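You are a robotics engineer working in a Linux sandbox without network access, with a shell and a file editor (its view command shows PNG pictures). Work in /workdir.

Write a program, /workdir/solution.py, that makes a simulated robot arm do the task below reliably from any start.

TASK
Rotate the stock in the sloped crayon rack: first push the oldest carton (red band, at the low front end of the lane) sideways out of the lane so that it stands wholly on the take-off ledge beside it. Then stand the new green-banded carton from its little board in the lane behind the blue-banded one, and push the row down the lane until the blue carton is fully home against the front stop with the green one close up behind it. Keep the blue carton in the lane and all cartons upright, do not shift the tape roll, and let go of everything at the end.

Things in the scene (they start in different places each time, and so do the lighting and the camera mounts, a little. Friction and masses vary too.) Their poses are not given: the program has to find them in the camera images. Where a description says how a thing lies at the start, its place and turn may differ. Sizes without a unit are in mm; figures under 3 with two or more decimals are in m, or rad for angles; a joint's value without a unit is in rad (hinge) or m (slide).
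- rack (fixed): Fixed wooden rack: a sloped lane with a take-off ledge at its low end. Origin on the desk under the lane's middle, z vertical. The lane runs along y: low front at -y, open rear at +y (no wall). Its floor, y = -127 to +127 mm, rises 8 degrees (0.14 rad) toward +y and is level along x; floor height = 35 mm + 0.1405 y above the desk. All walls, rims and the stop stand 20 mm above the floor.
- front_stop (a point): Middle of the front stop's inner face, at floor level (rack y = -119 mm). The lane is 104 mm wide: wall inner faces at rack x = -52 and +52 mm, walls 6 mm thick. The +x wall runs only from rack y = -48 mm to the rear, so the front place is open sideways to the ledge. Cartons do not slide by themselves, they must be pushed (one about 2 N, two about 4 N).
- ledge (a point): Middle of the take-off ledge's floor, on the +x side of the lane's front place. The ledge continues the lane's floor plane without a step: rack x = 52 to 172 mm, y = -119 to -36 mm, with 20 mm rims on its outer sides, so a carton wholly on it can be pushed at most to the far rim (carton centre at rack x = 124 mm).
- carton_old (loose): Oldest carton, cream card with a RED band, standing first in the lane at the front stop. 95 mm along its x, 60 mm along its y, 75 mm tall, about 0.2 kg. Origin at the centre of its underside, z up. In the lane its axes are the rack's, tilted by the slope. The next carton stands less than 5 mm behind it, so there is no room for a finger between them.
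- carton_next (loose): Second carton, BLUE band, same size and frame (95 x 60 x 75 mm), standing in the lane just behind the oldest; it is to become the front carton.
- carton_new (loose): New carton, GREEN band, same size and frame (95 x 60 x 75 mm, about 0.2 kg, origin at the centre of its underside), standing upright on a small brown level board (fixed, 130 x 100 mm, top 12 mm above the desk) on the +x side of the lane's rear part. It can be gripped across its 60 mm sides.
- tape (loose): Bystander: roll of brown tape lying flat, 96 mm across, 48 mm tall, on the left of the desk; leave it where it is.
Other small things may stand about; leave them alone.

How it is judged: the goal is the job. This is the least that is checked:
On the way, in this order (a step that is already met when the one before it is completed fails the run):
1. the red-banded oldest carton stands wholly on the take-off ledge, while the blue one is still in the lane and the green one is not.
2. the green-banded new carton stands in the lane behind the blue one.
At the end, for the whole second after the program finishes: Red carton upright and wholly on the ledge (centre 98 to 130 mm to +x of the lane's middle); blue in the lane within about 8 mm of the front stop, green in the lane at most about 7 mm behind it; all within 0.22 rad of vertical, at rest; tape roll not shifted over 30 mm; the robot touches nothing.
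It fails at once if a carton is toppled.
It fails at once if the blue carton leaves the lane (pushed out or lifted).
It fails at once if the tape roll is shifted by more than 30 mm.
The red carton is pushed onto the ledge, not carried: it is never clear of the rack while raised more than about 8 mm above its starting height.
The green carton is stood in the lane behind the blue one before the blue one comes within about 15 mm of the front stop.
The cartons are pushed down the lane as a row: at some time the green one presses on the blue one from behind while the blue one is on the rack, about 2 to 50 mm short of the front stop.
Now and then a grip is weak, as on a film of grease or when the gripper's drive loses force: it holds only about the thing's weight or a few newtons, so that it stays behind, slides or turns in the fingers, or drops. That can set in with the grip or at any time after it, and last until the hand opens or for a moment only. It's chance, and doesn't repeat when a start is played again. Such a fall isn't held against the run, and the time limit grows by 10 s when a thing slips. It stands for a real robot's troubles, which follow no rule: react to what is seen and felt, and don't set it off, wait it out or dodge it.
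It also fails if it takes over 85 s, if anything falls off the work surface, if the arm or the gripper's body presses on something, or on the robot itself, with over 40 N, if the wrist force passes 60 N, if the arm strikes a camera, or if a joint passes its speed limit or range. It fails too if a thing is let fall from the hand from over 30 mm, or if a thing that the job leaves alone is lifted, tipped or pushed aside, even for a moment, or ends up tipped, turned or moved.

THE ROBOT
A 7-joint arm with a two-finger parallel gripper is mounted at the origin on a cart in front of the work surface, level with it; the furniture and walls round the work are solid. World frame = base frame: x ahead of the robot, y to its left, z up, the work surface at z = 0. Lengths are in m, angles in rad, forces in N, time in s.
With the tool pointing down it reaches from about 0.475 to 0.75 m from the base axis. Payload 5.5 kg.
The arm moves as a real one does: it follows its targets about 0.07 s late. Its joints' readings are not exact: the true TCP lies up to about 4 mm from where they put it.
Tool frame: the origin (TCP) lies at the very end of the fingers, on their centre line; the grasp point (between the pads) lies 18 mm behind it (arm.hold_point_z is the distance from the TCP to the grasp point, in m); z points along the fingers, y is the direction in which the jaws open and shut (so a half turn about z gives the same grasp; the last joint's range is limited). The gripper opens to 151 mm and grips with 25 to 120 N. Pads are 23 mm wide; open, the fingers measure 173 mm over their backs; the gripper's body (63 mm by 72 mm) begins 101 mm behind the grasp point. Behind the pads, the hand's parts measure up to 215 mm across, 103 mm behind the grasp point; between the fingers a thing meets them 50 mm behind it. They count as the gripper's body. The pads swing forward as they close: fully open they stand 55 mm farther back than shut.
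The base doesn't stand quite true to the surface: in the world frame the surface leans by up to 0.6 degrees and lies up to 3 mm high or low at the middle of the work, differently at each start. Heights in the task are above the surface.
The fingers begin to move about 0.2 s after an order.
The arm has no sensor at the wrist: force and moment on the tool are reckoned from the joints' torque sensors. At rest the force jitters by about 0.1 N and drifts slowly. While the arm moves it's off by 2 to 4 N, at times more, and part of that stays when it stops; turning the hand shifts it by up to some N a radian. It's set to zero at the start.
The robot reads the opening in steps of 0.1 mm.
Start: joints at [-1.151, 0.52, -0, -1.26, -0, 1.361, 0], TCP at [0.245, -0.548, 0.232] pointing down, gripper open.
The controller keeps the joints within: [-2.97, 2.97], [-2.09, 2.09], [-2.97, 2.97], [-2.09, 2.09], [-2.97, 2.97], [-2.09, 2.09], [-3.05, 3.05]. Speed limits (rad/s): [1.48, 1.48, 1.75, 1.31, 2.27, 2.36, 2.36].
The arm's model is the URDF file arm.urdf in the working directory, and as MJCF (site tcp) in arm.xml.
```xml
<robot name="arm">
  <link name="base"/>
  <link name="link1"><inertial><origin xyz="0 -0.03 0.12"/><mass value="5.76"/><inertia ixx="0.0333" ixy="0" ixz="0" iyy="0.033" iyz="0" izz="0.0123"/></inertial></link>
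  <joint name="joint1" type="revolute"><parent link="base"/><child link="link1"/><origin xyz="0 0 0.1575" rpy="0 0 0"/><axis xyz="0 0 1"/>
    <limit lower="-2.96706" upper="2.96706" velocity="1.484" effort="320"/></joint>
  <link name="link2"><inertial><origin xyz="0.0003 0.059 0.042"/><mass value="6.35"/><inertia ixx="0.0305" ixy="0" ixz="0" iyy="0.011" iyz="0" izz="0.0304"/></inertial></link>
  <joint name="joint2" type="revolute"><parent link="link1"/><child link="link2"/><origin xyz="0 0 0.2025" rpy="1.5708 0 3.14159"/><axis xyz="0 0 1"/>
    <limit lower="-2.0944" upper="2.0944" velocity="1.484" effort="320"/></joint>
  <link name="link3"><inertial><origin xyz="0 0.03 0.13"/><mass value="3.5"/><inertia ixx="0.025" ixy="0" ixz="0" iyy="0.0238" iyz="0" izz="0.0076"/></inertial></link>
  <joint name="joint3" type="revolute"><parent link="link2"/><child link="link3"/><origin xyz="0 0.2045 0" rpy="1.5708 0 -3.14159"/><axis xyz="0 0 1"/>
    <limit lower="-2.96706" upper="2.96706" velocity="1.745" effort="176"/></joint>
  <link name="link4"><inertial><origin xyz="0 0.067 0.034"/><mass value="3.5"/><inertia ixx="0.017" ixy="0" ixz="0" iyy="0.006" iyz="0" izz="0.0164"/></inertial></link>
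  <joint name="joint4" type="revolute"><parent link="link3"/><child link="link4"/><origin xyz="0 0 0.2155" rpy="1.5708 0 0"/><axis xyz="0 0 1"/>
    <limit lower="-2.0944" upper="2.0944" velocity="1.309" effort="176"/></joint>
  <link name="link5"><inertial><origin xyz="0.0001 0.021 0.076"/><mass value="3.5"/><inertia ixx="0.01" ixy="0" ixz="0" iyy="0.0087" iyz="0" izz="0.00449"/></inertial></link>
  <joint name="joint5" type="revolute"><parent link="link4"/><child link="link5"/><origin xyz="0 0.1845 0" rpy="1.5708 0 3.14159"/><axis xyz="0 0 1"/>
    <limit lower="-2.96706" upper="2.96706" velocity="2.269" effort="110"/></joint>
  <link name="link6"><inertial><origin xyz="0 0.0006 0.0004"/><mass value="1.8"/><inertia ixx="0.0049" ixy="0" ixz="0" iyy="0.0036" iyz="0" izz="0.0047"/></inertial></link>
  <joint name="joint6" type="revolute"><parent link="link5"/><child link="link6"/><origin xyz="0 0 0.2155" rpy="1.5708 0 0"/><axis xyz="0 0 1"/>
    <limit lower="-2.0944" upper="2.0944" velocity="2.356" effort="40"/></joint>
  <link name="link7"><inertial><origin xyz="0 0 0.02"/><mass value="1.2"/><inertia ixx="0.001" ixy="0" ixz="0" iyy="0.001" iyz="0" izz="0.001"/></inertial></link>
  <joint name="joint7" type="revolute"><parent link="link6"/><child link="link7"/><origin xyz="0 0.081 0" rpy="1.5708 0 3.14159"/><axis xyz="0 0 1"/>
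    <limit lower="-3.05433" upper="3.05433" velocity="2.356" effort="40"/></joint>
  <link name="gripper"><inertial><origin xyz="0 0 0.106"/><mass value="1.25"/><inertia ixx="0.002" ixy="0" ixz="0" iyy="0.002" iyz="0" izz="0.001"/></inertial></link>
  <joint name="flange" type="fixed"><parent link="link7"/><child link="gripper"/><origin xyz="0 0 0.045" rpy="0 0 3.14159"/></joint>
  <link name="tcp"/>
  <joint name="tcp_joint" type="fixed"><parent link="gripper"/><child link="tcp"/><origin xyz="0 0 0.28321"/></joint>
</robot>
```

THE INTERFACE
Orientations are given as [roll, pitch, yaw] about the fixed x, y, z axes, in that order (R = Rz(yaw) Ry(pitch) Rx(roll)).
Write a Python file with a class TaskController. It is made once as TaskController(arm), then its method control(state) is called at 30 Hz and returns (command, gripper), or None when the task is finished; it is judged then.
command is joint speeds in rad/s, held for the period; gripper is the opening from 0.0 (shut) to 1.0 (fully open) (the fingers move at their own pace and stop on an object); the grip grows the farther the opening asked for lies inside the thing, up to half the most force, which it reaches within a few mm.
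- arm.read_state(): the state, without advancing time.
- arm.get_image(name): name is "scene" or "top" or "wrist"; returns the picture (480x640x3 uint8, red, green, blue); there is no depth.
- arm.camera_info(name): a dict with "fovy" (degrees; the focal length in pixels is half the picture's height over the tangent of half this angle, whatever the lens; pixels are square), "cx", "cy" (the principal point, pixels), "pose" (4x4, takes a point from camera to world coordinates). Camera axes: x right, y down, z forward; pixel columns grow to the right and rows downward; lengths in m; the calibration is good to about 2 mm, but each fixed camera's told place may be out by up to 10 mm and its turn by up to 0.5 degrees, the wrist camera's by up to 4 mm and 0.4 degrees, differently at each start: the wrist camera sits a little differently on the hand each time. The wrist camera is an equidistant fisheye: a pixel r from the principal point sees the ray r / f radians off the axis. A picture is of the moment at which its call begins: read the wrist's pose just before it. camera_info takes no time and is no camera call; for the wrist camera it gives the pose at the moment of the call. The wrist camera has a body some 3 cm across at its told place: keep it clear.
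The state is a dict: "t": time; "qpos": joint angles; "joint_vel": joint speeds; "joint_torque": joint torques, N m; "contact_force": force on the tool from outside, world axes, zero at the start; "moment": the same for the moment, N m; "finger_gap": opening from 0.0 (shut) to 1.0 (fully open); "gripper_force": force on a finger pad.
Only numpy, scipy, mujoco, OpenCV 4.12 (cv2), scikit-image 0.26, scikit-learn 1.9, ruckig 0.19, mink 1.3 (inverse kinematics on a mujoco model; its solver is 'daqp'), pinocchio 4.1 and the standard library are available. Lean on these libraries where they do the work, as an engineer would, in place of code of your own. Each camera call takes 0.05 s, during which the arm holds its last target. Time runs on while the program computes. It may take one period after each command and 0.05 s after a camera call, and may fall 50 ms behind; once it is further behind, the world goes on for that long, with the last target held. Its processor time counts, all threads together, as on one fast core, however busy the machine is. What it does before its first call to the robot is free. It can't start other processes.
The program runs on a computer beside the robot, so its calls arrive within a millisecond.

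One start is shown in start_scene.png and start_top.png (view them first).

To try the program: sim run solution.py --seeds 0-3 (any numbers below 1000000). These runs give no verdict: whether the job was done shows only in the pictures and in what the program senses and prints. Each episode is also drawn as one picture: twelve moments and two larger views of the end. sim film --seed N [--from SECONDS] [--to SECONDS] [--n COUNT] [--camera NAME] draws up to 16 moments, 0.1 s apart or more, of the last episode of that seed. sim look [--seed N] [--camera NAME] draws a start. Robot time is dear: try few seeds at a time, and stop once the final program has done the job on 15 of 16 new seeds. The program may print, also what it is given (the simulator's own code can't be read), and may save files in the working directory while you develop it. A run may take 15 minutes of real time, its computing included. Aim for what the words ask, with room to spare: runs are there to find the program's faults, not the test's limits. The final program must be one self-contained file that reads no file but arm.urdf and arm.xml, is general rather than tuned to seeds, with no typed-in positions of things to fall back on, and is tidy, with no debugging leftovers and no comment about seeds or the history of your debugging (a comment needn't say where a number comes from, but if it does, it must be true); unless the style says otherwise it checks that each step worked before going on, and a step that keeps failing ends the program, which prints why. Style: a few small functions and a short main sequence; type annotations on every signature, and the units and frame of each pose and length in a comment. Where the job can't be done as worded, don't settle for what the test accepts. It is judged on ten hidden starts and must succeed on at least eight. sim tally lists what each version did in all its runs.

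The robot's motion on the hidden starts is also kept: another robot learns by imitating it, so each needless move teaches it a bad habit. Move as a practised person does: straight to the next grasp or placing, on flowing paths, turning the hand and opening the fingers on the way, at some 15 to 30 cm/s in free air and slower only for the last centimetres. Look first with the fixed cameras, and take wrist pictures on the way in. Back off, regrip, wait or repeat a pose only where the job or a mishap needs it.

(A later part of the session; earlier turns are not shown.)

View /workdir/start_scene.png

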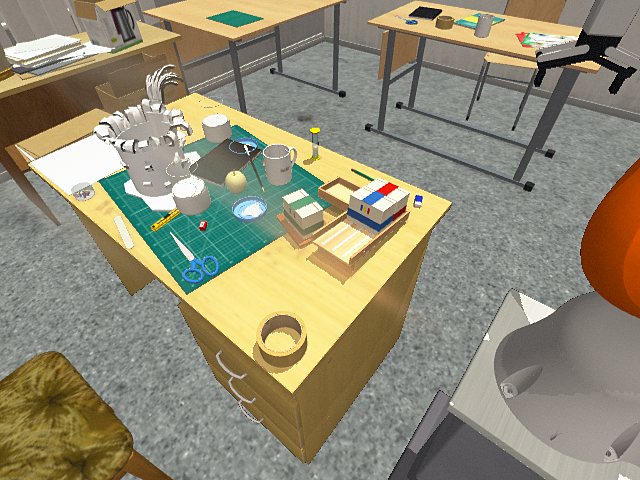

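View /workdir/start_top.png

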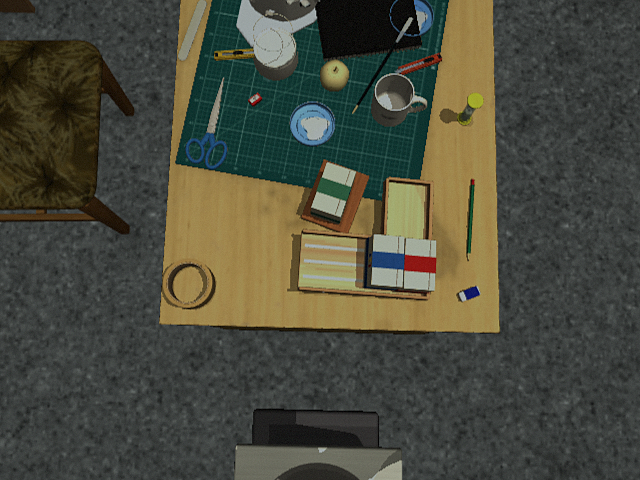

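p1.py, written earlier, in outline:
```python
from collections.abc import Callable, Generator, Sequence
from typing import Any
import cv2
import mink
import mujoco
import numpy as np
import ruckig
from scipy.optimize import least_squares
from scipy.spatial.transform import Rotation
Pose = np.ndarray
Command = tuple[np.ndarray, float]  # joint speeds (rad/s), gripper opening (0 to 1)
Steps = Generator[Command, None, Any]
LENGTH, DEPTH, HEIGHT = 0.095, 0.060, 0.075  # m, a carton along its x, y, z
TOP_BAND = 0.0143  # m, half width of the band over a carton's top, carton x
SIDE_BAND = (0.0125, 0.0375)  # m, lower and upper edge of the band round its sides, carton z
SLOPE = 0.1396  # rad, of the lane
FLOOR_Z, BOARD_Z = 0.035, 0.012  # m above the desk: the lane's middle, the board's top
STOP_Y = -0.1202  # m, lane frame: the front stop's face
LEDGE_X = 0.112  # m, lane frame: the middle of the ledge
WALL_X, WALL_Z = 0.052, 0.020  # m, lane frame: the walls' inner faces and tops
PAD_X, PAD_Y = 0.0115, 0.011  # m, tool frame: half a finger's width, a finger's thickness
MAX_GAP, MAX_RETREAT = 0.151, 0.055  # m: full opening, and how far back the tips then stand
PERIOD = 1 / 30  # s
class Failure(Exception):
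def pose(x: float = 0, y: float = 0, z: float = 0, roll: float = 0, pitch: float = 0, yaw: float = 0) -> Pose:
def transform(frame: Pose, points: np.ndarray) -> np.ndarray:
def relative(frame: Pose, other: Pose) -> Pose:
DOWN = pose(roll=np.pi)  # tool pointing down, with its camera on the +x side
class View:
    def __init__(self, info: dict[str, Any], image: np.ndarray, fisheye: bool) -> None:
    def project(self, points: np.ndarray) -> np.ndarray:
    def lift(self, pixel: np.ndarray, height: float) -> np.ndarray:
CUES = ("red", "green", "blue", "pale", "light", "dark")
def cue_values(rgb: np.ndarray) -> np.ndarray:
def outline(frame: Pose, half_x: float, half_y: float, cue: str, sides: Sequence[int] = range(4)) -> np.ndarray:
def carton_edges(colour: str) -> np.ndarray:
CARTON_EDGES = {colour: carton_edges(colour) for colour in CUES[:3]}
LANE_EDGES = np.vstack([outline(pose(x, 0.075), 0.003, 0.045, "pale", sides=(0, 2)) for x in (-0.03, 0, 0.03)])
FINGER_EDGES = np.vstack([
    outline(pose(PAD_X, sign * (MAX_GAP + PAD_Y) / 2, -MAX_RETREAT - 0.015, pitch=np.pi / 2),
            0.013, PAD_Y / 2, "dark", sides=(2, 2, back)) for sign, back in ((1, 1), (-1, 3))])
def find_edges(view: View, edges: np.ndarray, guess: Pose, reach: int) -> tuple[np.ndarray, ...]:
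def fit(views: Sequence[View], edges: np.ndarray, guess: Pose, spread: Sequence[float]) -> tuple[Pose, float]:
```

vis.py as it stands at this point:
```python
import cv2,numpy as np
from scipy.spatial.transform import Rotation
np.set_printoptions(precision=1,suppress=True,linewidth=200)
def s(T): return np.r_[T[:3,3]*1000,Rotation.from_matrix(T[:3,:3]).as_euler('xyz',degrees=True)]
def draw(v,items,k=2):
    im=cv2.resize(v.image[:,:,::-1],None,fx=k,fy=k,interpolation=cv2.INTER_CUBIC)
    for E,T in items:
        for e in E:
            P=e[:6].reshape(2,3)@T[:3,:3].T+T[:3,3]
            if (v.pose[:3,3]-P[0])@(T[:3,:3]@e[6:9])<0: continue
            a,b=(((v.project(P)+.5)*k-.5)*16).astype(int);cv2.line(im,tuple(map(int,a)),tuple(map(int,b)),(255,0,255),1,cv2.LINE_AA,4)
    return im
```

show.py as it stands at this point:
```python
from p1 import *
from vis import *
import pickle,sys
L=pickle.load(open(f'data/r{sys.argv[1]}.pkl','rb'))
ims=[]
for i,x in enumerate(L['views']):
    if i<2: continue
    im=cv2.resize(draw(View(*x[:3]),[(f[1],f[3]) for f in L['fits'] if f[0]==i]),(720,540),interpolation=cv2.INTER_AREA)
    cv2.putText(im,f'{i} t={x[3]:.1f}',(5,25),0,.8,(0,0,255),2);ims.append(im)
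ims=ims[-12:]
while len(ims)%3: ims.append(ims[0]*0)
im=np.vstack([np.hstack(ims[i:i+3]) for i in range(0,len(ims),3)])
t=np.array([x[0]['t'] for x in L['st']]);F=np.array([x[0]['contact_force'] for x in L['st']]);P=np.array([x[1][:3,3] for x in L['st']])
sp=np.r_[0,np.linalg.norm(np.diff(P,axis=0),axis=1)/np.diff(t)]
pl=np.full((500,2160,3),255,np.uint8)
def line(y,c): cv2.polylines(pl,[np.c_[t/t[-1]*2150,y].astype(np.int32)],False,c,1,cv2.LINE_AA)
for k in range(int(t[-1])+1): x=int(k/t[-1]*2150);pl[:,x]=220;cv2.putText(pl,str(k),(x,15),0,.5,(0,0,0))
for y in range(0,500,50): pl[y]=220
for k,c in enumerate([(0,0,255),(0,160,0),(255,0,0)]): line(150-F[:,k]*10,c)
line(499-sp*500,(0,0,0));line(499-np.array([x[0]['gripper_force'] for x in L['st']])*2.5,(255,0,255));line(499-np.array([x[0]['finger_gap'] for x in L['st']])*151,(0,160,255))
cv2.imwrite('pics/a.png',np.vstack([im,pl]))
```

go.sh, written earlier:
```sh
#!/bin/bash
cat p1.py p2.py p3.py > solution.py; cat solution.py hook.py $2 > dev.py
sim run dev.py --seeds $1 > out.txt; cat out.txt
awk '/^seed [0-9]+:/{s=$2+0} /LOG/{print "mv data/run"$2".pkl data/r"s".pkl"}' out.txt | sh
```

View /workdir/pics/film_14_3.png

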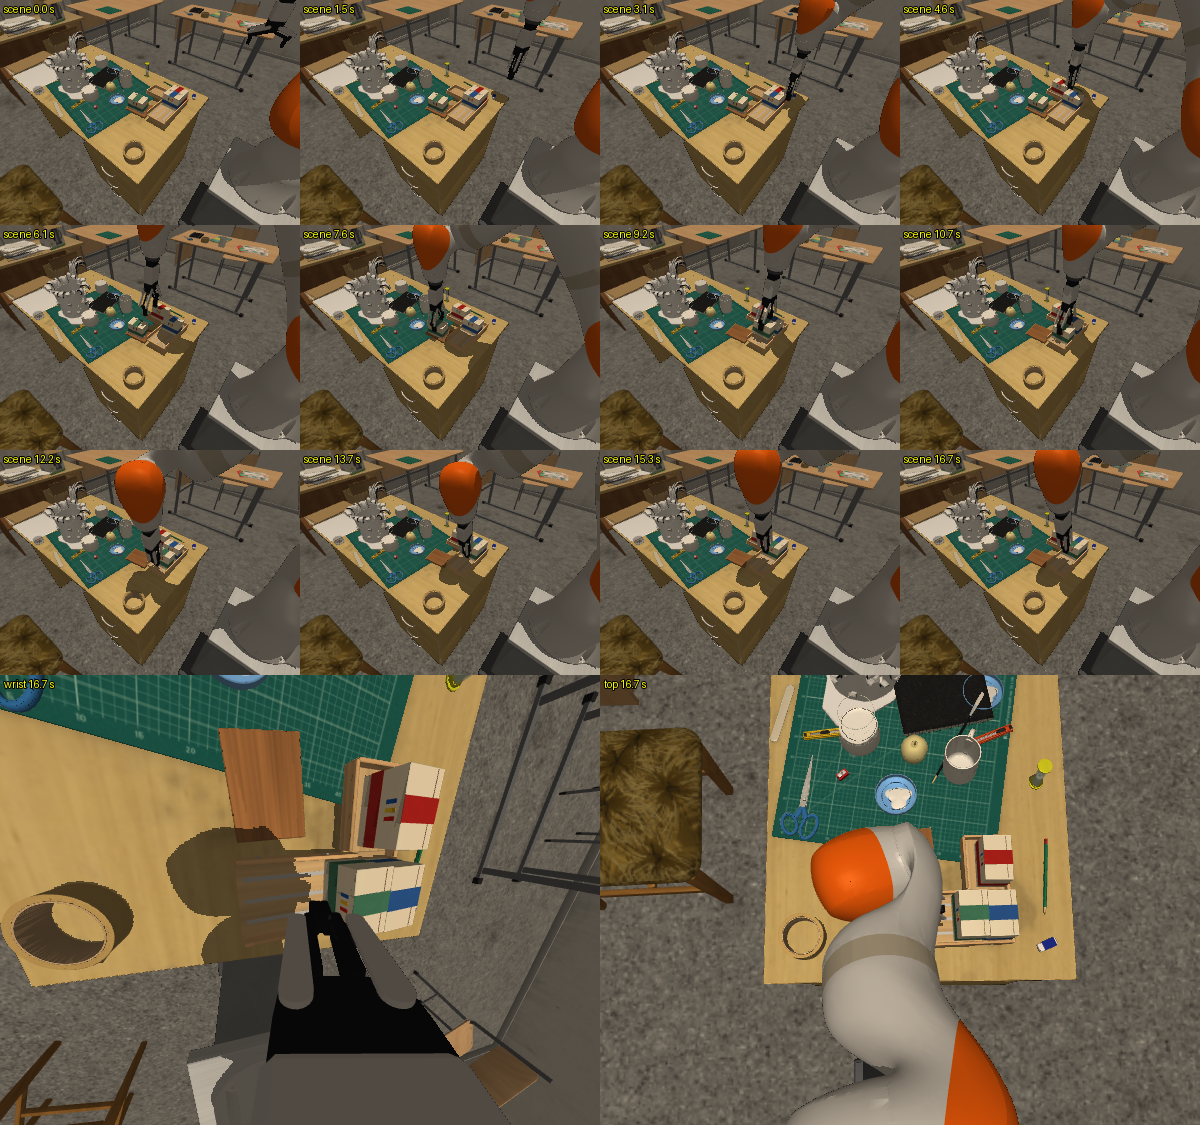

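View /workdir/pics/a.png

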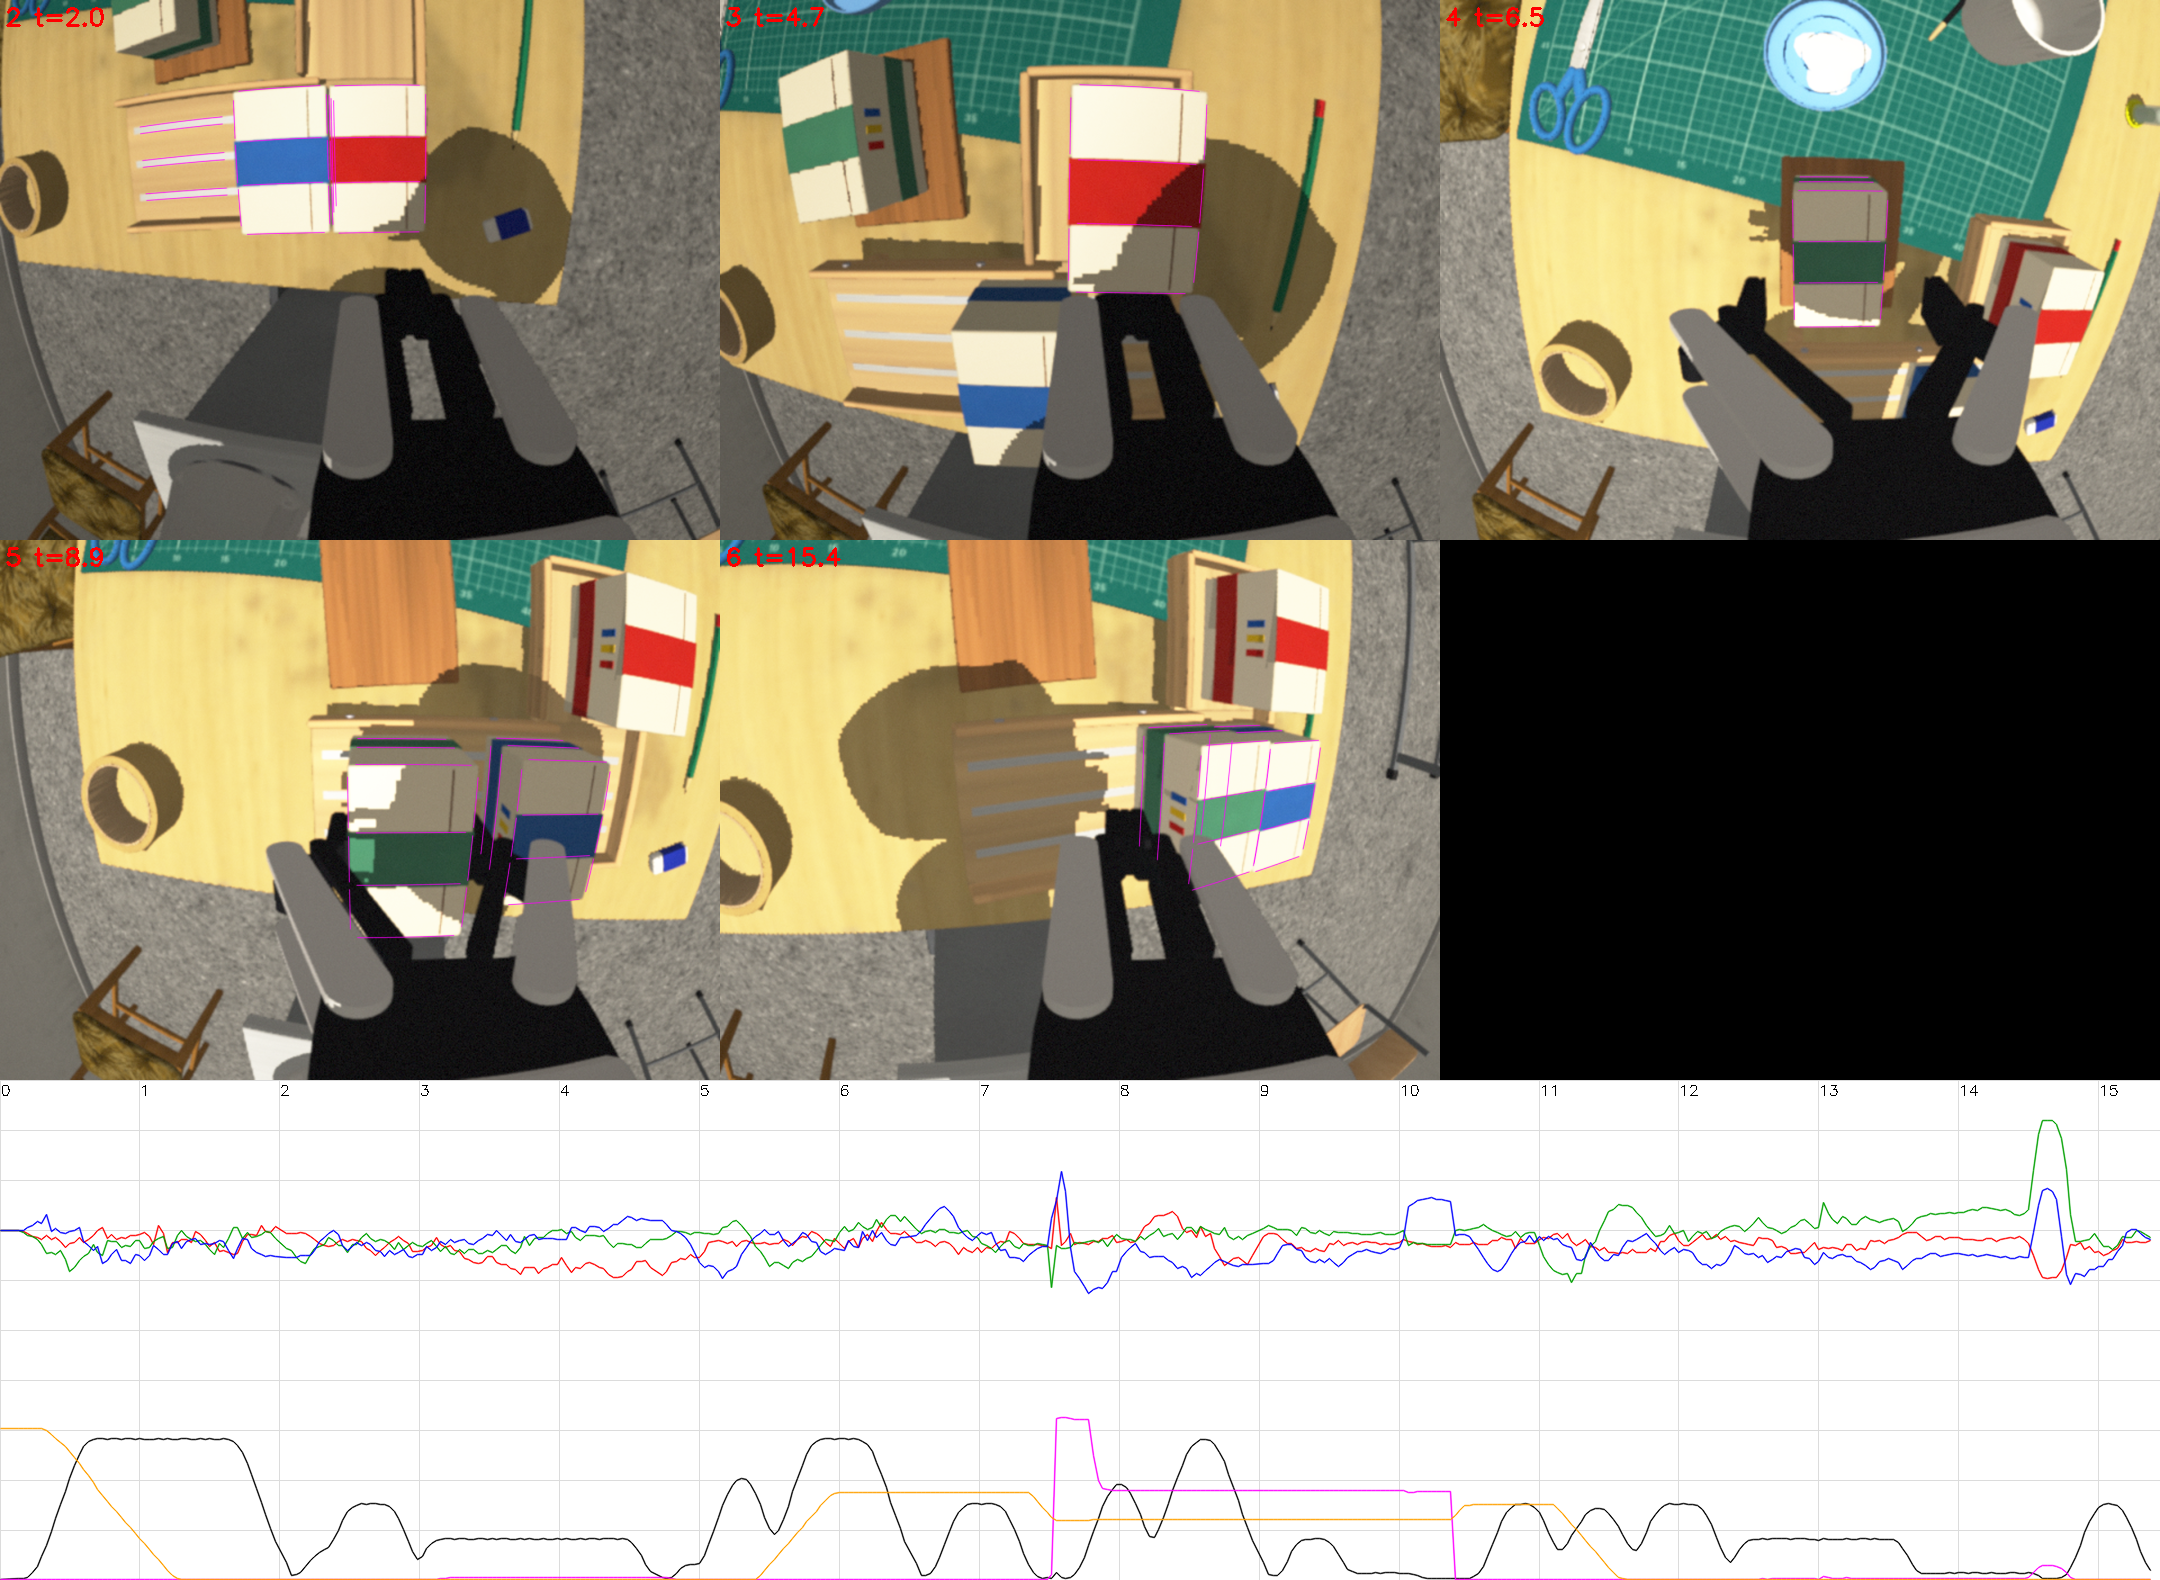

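```bash
cd /workdir; ./go.sh 5-11 | grep -v drawn; cat > gf.py <<'E'
import pickle,sys,numpy as np
for s in sys.argv[1:]:
    L=pickle.load(open(f'data/r{s}.pkl','rb'))['st'];g=np.array([x[0]['gripper_force'] for x in L]);i=np.argmax(g>10)
    q=np.array([x[0]['qpos'] for x in L])
    print(s,round(L[i][0]['t'],1),g[i-1:i+95:3].round().astype(int).tolist(),[round(L[j][0]['finger_gap']*151,1) for j in (i+3,i+20,i+50)],'q4min',q[:,3].min().round(3))
E
python3 gf.py 5 6 7 8 9 10 11
```

```text
seed 5: ran (16.77 s, 0.05 s of it while the program computed)
  peaks (forces smoothed over 0.04 s; joint_speed as a share of its limit): {'wrist_N': 14.44, 'joint_speed': 0.85}
  printed:
    fix [-2.3  3.2 -4.4  0.   0.   0. ] lane [523.6   7.   33.8   7.9  -1.1  -6.9] [522.5   8.   35.1   7.9  -1.2  -6.1] 
     red [ -0.7 -89.2  -3.1  -0.   -0.    0. ] blue [ -0.8 -27.4  -2.3  -0.   -0.   -0.3]
    red [114.2 -90.5  -2.3   0.1   0.8  -0.8]
    inhand [-3.4  0.1 -0.2  0.1  2.6 -0.1] 0.7619047619047619
    blue [  0.1 -29.2  -0.4  -0.1   0.1   0.3] 0.6935483870967742
    touch True [ 0.2 65.5  2.5 -0.  -0.  -0. ]
    home True [  0.1   6.1  12.9 156.   -0.    0. ]
    blue [  0.5 -89.4   1.5   0.1   0.1  -0. ] 0.5483870967741935
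    green [  5.5 -30.7   0.6  -0.1   0.1   0.6] 0.532258064516129
    LOG 94028 supports [1.0, 1.0, 1.0, 1.0, 1.0, 0.98, 0.93, 1.0, 0.67, 0.98, 0.76, 0.69, 0.55, 0.53]
seed 6: ran (16.58 s)
  peaks (forces smoothed over 0.04 s; joint_speed as a share of its limit): {'wrist_N': 17.64, 'joint_speed': 0.81}
  printed:
    fix [-2.7 -0.6 -1.2 -0.   0.   0.1] lane [491.5 -61.4  34.9   7.4  -2.9  -3.8] [487.2 -56.5  41.    7.5  -2.9  -3.6] 
     red [  7.1 -89.2  -4.8  -0.   -0.    0.1] blue [  3.3 -27.6  -3.   -0.   -0.   -0.5]
    red [113.9 -91.5  -9.1   0.3   0.7  -0.1]
    inhand [-0.6  0.3 -1.5  0.1  0.6 -0.3] 0.6888888888888889
    blue [  5.1 -29.4  -2.   -0.1   0.    1. ] 0.6612903225806451
    touch True [ 0.4 65.4  0.5 -0.  -0.  -0. ]
    home True [  0.3   5.   12.9 156.   -0.    0. ]
    blue [  6.  -86.8   1.8   0.    0.1  -0.1] 0.46774193548387094
    green [  4.6 -29.8   0.3  -0.    0.1   2.2] 0.46774193548387094
    LOG 49158 supports [0.69, 0.93, 1.0, 0.93, 1.0, 0.83, 0.79, 1.0, 0.79, 0.98, 0.69, 0.66, 0.47, 0.47]
seed 7: ran (16.58 s)
  peaks (forces smoothed over 0.04 s; joint_speed as a share of its limit): {'wrist_N': 15.1, 'joint_speed': 0.76}
  printed:
    fix [-0.7 -0.1 -3.2 -0.   0.   0.1] lane [488.8 -40.8  35.2   8.   -0.3  -7.6] [482.1 -38.6  37.8   8.   -0.4  -7.4] 
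     red [ -0.6 -89.2  -3.8  -0.   -0.   -0. ] blue [  2.7 -27.6  -2.9  -0.   -0.   -0.2]
    red [112.5 -90.9  -3.2  -0.    0.8  -1.3]
    inhand [ 0.7  0.5 -0.7  0.1  0.1  0.1] 0.7291666666666666
    blue [  3.9 -30.2  -1.9  -0.1   0.    0.1] 0.7258064516129032
    touch True [ 0.2 65.4 -0.7  0.  -0.  -0. ]
    home True [  0.6   5.   13.  156.   -0.1   0. ]
    blue [  4.8 -90.9   0.2   0.1   0.1   0. ] 0.5967741935483871
    green [  2.  -30.6   0.8  -0.1   0.1   0.2] 0.5806451612903226
    LOG 45232 supports [0.69, 1.0, 1.0, 1.0, 1.0, 0.95, 0.93, 1.0, 0.76, 1.0, 0.73, 0.73, 0.6, 0.58]
seed 8: ran (16.43 s, 0.05 s of it while the program computed)
  peaks (forces smoothed over 0.04 s; joint_speed as a share of its limit): {'wrist_N': 13.36, 'joint_speed': 0.85}
  printed:
    fix [-0.3 -0.9 -3.7 -0.  -0.  -0.2] lane [538.2  52.2  36.    7.1  -3.6   6.8] [505.9  53.9  37.5   7.1  -3.8   8.2] 
     red [  7.1 -89.2  -4.4  -0.   -0.   -0. ] blue [  4.4 -27.4  -2.6  -0.   -0.   -0.5]
    red [115.  -90.9  -8.1   0.4   0.7  -0.5]
    inhand [ 0.1  0.6 -0.2  0.1  0.4 -0. ] 0.6875
    blue [  5.9 -29.2  -1.   -0.    0.1   1.1] 0.6612903225806451
    touch True [ 0.3 65.5  3.3 -0.  -0.  -0. ]
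    home True [  0.2   5.7  12.9 156.   -0.    0. ]
    blue [  7.1 -86.3   2.8   0.    0.1   0.1] 0.5
    green [  4.8 -31.   -0.2  -0.1   0.1   0.6] 0.4838709677419355
    LOG 26611 supports [1.0, 0.43, 0.91, 0.98, 1.0, 0.81, 0.88, 1.0, 0.81, 0.95, 0.69, 0.66, 0.5, 0.48]
seed 9: ran (16.95 s)
  peaks (forces smoothed over 0.04 s; joint_speed as a share of its limit): {'wrist_N': 14.82, 'joint_speed': 0.74}
  printed:
    fix [-3.1  0.4 -3.1 -0.   0.  -0. ] lane [ 502.4 -103.4   35.     8.1   -0.4    7.7] [ 490.3 -104.7   38.2    8.1   -0.4    8.3] 
     red [  2.2 -89.2  -2.6  -0.   -0.    0.1] blue [  3.3 -27.5  -2.8  -0.   -0.   -0.2]
    red [113.1 -91.   -3.4  -0.    0.8  -1. ]
    inhand [-1.9  0.1 -2.3  0.2  0.7 -0.1] 0.5681818181818182
    blue [  3.5 -29.3  -1.5  -0.    0.1   0.3] 0.6451612903225806
    touch True [ 0.3 65.5 -3.1 -0.  -0.   0. ]
    home True [  0.2   4.8  13.  156.   -0.    0. ]
    blue [  4.1 -90.8   0.1  -0.    0.1   0.2] 0.5806451612903226
    green [  2.6 -29.7   0.8  -0.    0.1   0.7] 0.45161290322580644
    LOG 84455 supports [0.71, 1.0, 1.0, 1.0, 0.9, 0.95, 0.98, 1.0, 0.67, 1.0, 0.57, 0.65, 0.58, 0.45]
seed 10: ran (16.87 s, 0.05 s of it while the program computed)
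  peaks (forces smoothed over 0.04 s; joint_speed as a share of its limit): {'wrist_N': 11.94, 'joint_speed': 0.85}
  printed:
    fix [ 1.1 -1.4 -6.7 -0.   0.   0.1] lane [532.6 -60.9  33.8   8.   -0.6 -10.4] [530.3 -62.6  39.2   8.   -0.7  -9.8] 
     red [  1.6 -89.2  -3.7  -0.   -0.    0.2] blue [  3.6 -27.3  -3.1  -0.   -0.   -0.3]
    red [113.  -91.   -4.5   0.    0.8  -1. ]
    inhand [-0.6  0.2 -1.5  0.   0.7  0.3] 0.6458333333333334
    blue [  5.  -29.   -1.   -0.1   0.   -0. ] 0.7580645161290323
    touch True [ 0.2 65.7 -0.7 -0.  -0.  -0. ]
    home True [  0.4   5.   13.  156.   -0.1   0. ]
    blue [  5.8 -89.7  -0.1   0.1   0.1   0.1] 0.5806451612903226
    green [  2.6 -30.4  -0.4  -0.1   0.1   0.6] 0.6290322580645161
    LOG 13738 supports [0.68, 1.0, 1.0, 0.98, 1.0, 0.95, 0.9, 1.0, 0.74, 1.0, 0.65, 0.76, 0.58, 0.63]
seed 11: ran (16.75 s)
  peaks (forces smoothed over 0.04 s; joint_speed as a share of its limit): {'wrist_N': 15.58, 'joint_speed': 0.84}
  printed:
    fix [-2.9 -2.4 -5.8 -0.   0.  -0.1] lane [479.5 -28.9  33.8   7.8  -1.6 -13.6] [488.1 -26.4  33.8   7.8  -1.6 -13.1] 
     red [  0.2 -89.2  -1.    0.   -0.   -0. ] blue [  0.  -27.6  -1.5  -0.   -0.   -0.3]
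    red [113.8 -92.3  -3.4   0.1   0.4  -0.1]
    inhand [ 0.1  0.5 -0.9  0.1  0.2 -0.1] 0.7708333333333334
    blue [  1.4 -30.2   1.3  -0.2   0.1   0.3] 0.5483870967741935
    touch True [ 0.5 65.4  0.5  0.  -0.  -0. ]
    home True [  0.3   4.2  13.  156.   -0.    0. ]
    blue [  2.8 -90.2   3.5  -0.    0.1  -0.1] 0.532258064516129
    green [  3.  -32.    1.8  -0.2   0.1   0.3] 0.46774193548387094
    LOG 26943 supports [1.0, 1.0, 1.0, 0.94, 0.9, 1.0, 0.95, 1.0, 0.76, 0.95, 0.77, 0.55, 0.53, 0.47]
7 run
5 7.8 [0, 65, 64, 64, 64, 64, 64, 64, 64, 64, 64, 64, 64, 64, 64, 64, 64, 64, 64, 64, 64, 64, 64, 64, 64, 65, 65, 65, 0, 0, 0, 0] [59.0, 59.0, 59.0] q4min -1.981
6 7.4 [1, 64, 64, 64, 64, 64, 64, 64, 64, 64, 64, 64, 64, 64, 64, 64, 64, 64, 64, 64, 64, 64, 64, 64, 64, 64, 65, 65, 65, 0, 0, 0] [59.0, 58.8, 58.8] q4min -1.996
7 7.5 [1, 64, 64, 64, 64, 64, 64, 64, 64, 64, 64, 64, 64, 64, 64, 64, 64, 64, 64, 64, 64, 64, 64, 64, 64, 65, 65, 65, 0, 0, 0, 0] [59.0, 59.0, 59.0] q4min -2.029
8 7.7 [2, 65, 64, 64, 64, 64, 64, 64, 64, 64, 64, 64, 64, 64, 64, 64, 64, 64, 64, 64, 64, 65, 66, 66, 66, 0, 0, 0, 0, 0, 0, 0] [58.8, 58.8, 58.8] q4min -1.977
9 7.5 [3, 65, 64, 64, 64, 64, 64, 64, 64, 64, 64, 64, 64, 64, 64, 64, 64, 64, 64, 64, 64, 64, 64, 64, 64, 64, 64, 64, 64, 65, 65, 65] [59.0, 59.0, 59.0] q4min -1.904
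10 7.5 [1, 65, 64, 64, 64, 64, 64, 64, 64, 64, 64, 64, 64, 64, 64, 64, 64, 64, 64, 64, 64, 64, 64, 64, 64, 64, 64, 65, 65, 65, 0, 0] [58.8, 58.8, 58.8] q4min -1.895
11 7.7 [1, 65, 64, 64, 64, 64, 64, 64, 64, 64, 64, 64, 64, 64, 64, 64, 64, 64, 64, 64, 64, 64, 64, 65, 66, 66, 66, 0, 0, 0, 0, 0] [58.8, 58.8, 58.8] q4min -2.048
```

```bash
cd /workdir; cat > t2.py <<'E'
from p1 import *
from vis import *
import pickle,collections,sys
np.set_printoptions(precision=2)
W=(.005,.005,.005,.01,.01,.05)
def level(T,roll):
    return pose(*T[:3,3],roll=roll,yaw=np.arctan2(T[1,0],T[0,0]))
for fs in (1.0,.99):
  res=collections.defaultdict(list);tot=[];print('focal',fs)
  for sd in (3,5,6,7,8,9,10,11):
    L=pickle.load(open(f'data/r{sd}.pkl','rb'));V=[View(*x[:3]) for x in L['views']];F=L['fits']
    for v in V[1:]: v.focal*=fs
    out=[]
    for name,E,g,vs in (('lane',LANE_EDGES,level(F[7][3],SLOPE),[2,3,6]),('blue',CARTON_EDGES['blue'],level(F[6][3],SLOPE),[2,3,5]),('red',CARTON_EDGES['red'],level(F[8][3],SLOPE),[5,6]),('green',CARTON_EDGES['green'],F[9][3],[3,4])):
        T,q=fit([V[i] for i in vs],E,g,W);out.append(T)
        for i in vs:
            m,n,p,f=find_edges(V[i],E,T,3);r=np.sum((V[i].project(transform(T,m))-p)*n,1)
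            for mm,rr in zip(m[f],r[f]):
                k=(('strip',round(mm[0],3)) if name=='lane' else ('side',round(mm[2],4)) if mm[2]<.07 else ('topx',round(abs(mm[0]),4)) if abs(mm[1])<.0299 else ('topy',abs(mm[0])>TOP_BAND))
                res[k].append(rr);tot.append(min(abs(rr),1.5))
    print(sd,s(out[0]),s(relative(out[0],out[1])),s(out[3])[2:5],(s(out[3])-s(F[9][3]))[:3])
  print(np.mean(tot))
  for k in sorted(res): print(k,len(res[k]),np.percentile(res[k],[25,50,75]))
E
python3 t2.py; python3 show.py 5
```

View /workdir/pics/a.png

```text
focal 1.0
3 [501.99 -83.07  35.87   8.17  -0.18   2.69] [ -1.96 -29.47  -1.01  -0.83   0.01   0.43] [13.93  0.47 -0.2 ] [0.38 0.87 1.14]
5 [522.9    7.75  36.46   8.13   0.43  -5.84] [ -2.33 -28.36  -1.12  -0.15  -0.26  -0.1 ] [12.73  0.54  0.18] [-0.38  0.91  0.98]
6 [487.39 -56.47  40.75   7.99   0.54  -3.23] [ -0.38 -28.02  -0.4   -0.07   0.17   0.05] [16.5   0.49  0.35] [-0.86  0.76  0.99]
7 [482.35 -38.75  38.32   8.2    0.41  -7.23] [  2.78 -29.77  -0.37  -1.02  -0.39   0.21] [16.29  0.54 -0.01] [0.19 1.1  1.6 ]
8 [506.05  53.89  37.49   7.92   0.56   8.52] [ -0.26 -28.34  -0.04  -0.77  -0.01   0.08] [13.62  0.06  0.24] [-0.79  0.46  0.81]
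9 [ 490.19 -104.85   39.32    7.92   -0.04    8.3 ] [  2.42 -28.88  -1.56  -0.09   0.53  -0.02] [13.49  0.01  0.18] [-0.51  0.2   1.15]
10 [530.6  -62.7   39.6    8.13   0.55  -9.54] [  2.42 -28.98  -0.77  -0.62   0.01   0.13] [15.32  0.75  0.42] [-0.78  1.08  0.7 ]
11 [488.18 -26.37  33.2    7.78   0.43 -12.92] [ -1.81 -31.23   1.2   -1.13  -0.1   -0.04] [11.34 -0.47  0.01] [-0.94 -0.1   0.2 ]
0.5515767776635911
('side', np.float64(0.0125)) 346 [-1.99 -1.49 -0.54]
('side', np.float64(0.0375)) 344 [-0.56 -0.23 -0.07]
('strip', np.float64(-0.033)) 205 [-0.01  0.27  0.49]
('strip', np.float64(-0.027)) 216 [-0.07  0.1   0.49]
('strip', np.float64(-0.003)) 216 [-0.09  0.25  0.44]
('strip', np.float64(0.003)) 216 [-0.02  0.09  0.38]
('strip', np.float64(0.027)) 216 [-0.09  0.24  0.44]
('strip', np.float64(0.033)) 216 [0.01 0.11 0.29]
('topx', np.float64(0.0143)) 645 [0.2  0.63 1.17]
('topx', np.float64(0.0475)) 617 [-0.72 -0.23  0.08]
('topy', np.False_) 306 [-0.26  0.12  0.74]
('topy', np.True_) 599 [-0.72 -0.22 -0.04]
focal 0.99
3 [503.17 -83.5   39.11   8.33  -0.28   2.61] [ -2.34 -29.57  -1.6   -1.02   0.25   0.6 ] [16.24  0.74 -0.21] [1.2  1.23 3.45]
5 [523.95   7.15  39.78   8.21   0.31  -5.92] [ -2.67 -28.31  -1.83  -0.17  -0.04   0.02] [14.87  0.82 -0.16] [0.84 1.38 3.12]
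6 [488.37 -57.    44.03   8.14   0.55  -3.26] [ -0.73 -28.13  -1.14  -0.34   0.25   0.14] [18.82  0.72  0.3 ] [0.03 1.18 3.31]
7 [483.43 -39.38  41.6    8.36   0.52  -7.26] [  2.43 -29.83  -1.04  -1.22  -0.39   0.29] [18.54  0.74 -0.02] [1.07 1.13 3.85]
8 [507.09  53.58  40.73   8.05   0.37   8.46] [ -0.57 -28.3   -0.59  -0.84   0.27   0.14] [16.09  0.26  0.28] [-0.03  0.64  3.28]
9 [ 491.38 -105.14   42.51    8.06   -0.15    8.22] [  2.08 -28.99  -2.18  -0.3    0.75   0.1 ] [15.45  0.29  0.16] [0.17 0.73 3.11]
10 [531.65 -63.37  42.87   8.31   0.56  -9.57] [  2.   -28.96  -1.44  -0.75   0.14   0.17] [17.5   0.97  0.34] [0.19 1.3  2.88]
11 [489.35 -27.18  37.     7.97   0.32 -13.01] [ -2.23 -30.96   0.17  -0.97   0.08   0.02] [13.8  -0.22 -0.04] [-0.04 -0.15  2.66]
0.5651946336823434
('side', np.float64(0.0125)) 346 [-1.55 -1.07 -0.47]
('side', np.float64(0.0375)) 342 [-1.17 -0.41 -0.14]
('strip', np.float64(-0.033)) 206 [-0.17  0.27  0.51]
('strip', np.float64(-0.027)) 216 [-0.11  0.08  0.66]
('strip', np.float64(-0.003)) 216 [-0.16  0.22  0.44]
('strip', np.float64(0.003)) 216 [-0.02  0.08  0.45]
('strip', np.float64(0.027)) 216 [-0.07  0.25  0.47]
('strip', np.float64(0.033)) 216 [-0.01  0.11  0.23]
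('topx', np.float64(0.0143)) 645 [0.3  0.68 1.2 ]
('topx', np.float64(0.0475)) 617 [-0.5  -0.11  0.19]
('topy', np.False_) 306 [-0.25  0.21  0.87]
('topy', np.True_) 598 [-0.54 -0.17 -0.  ]
```

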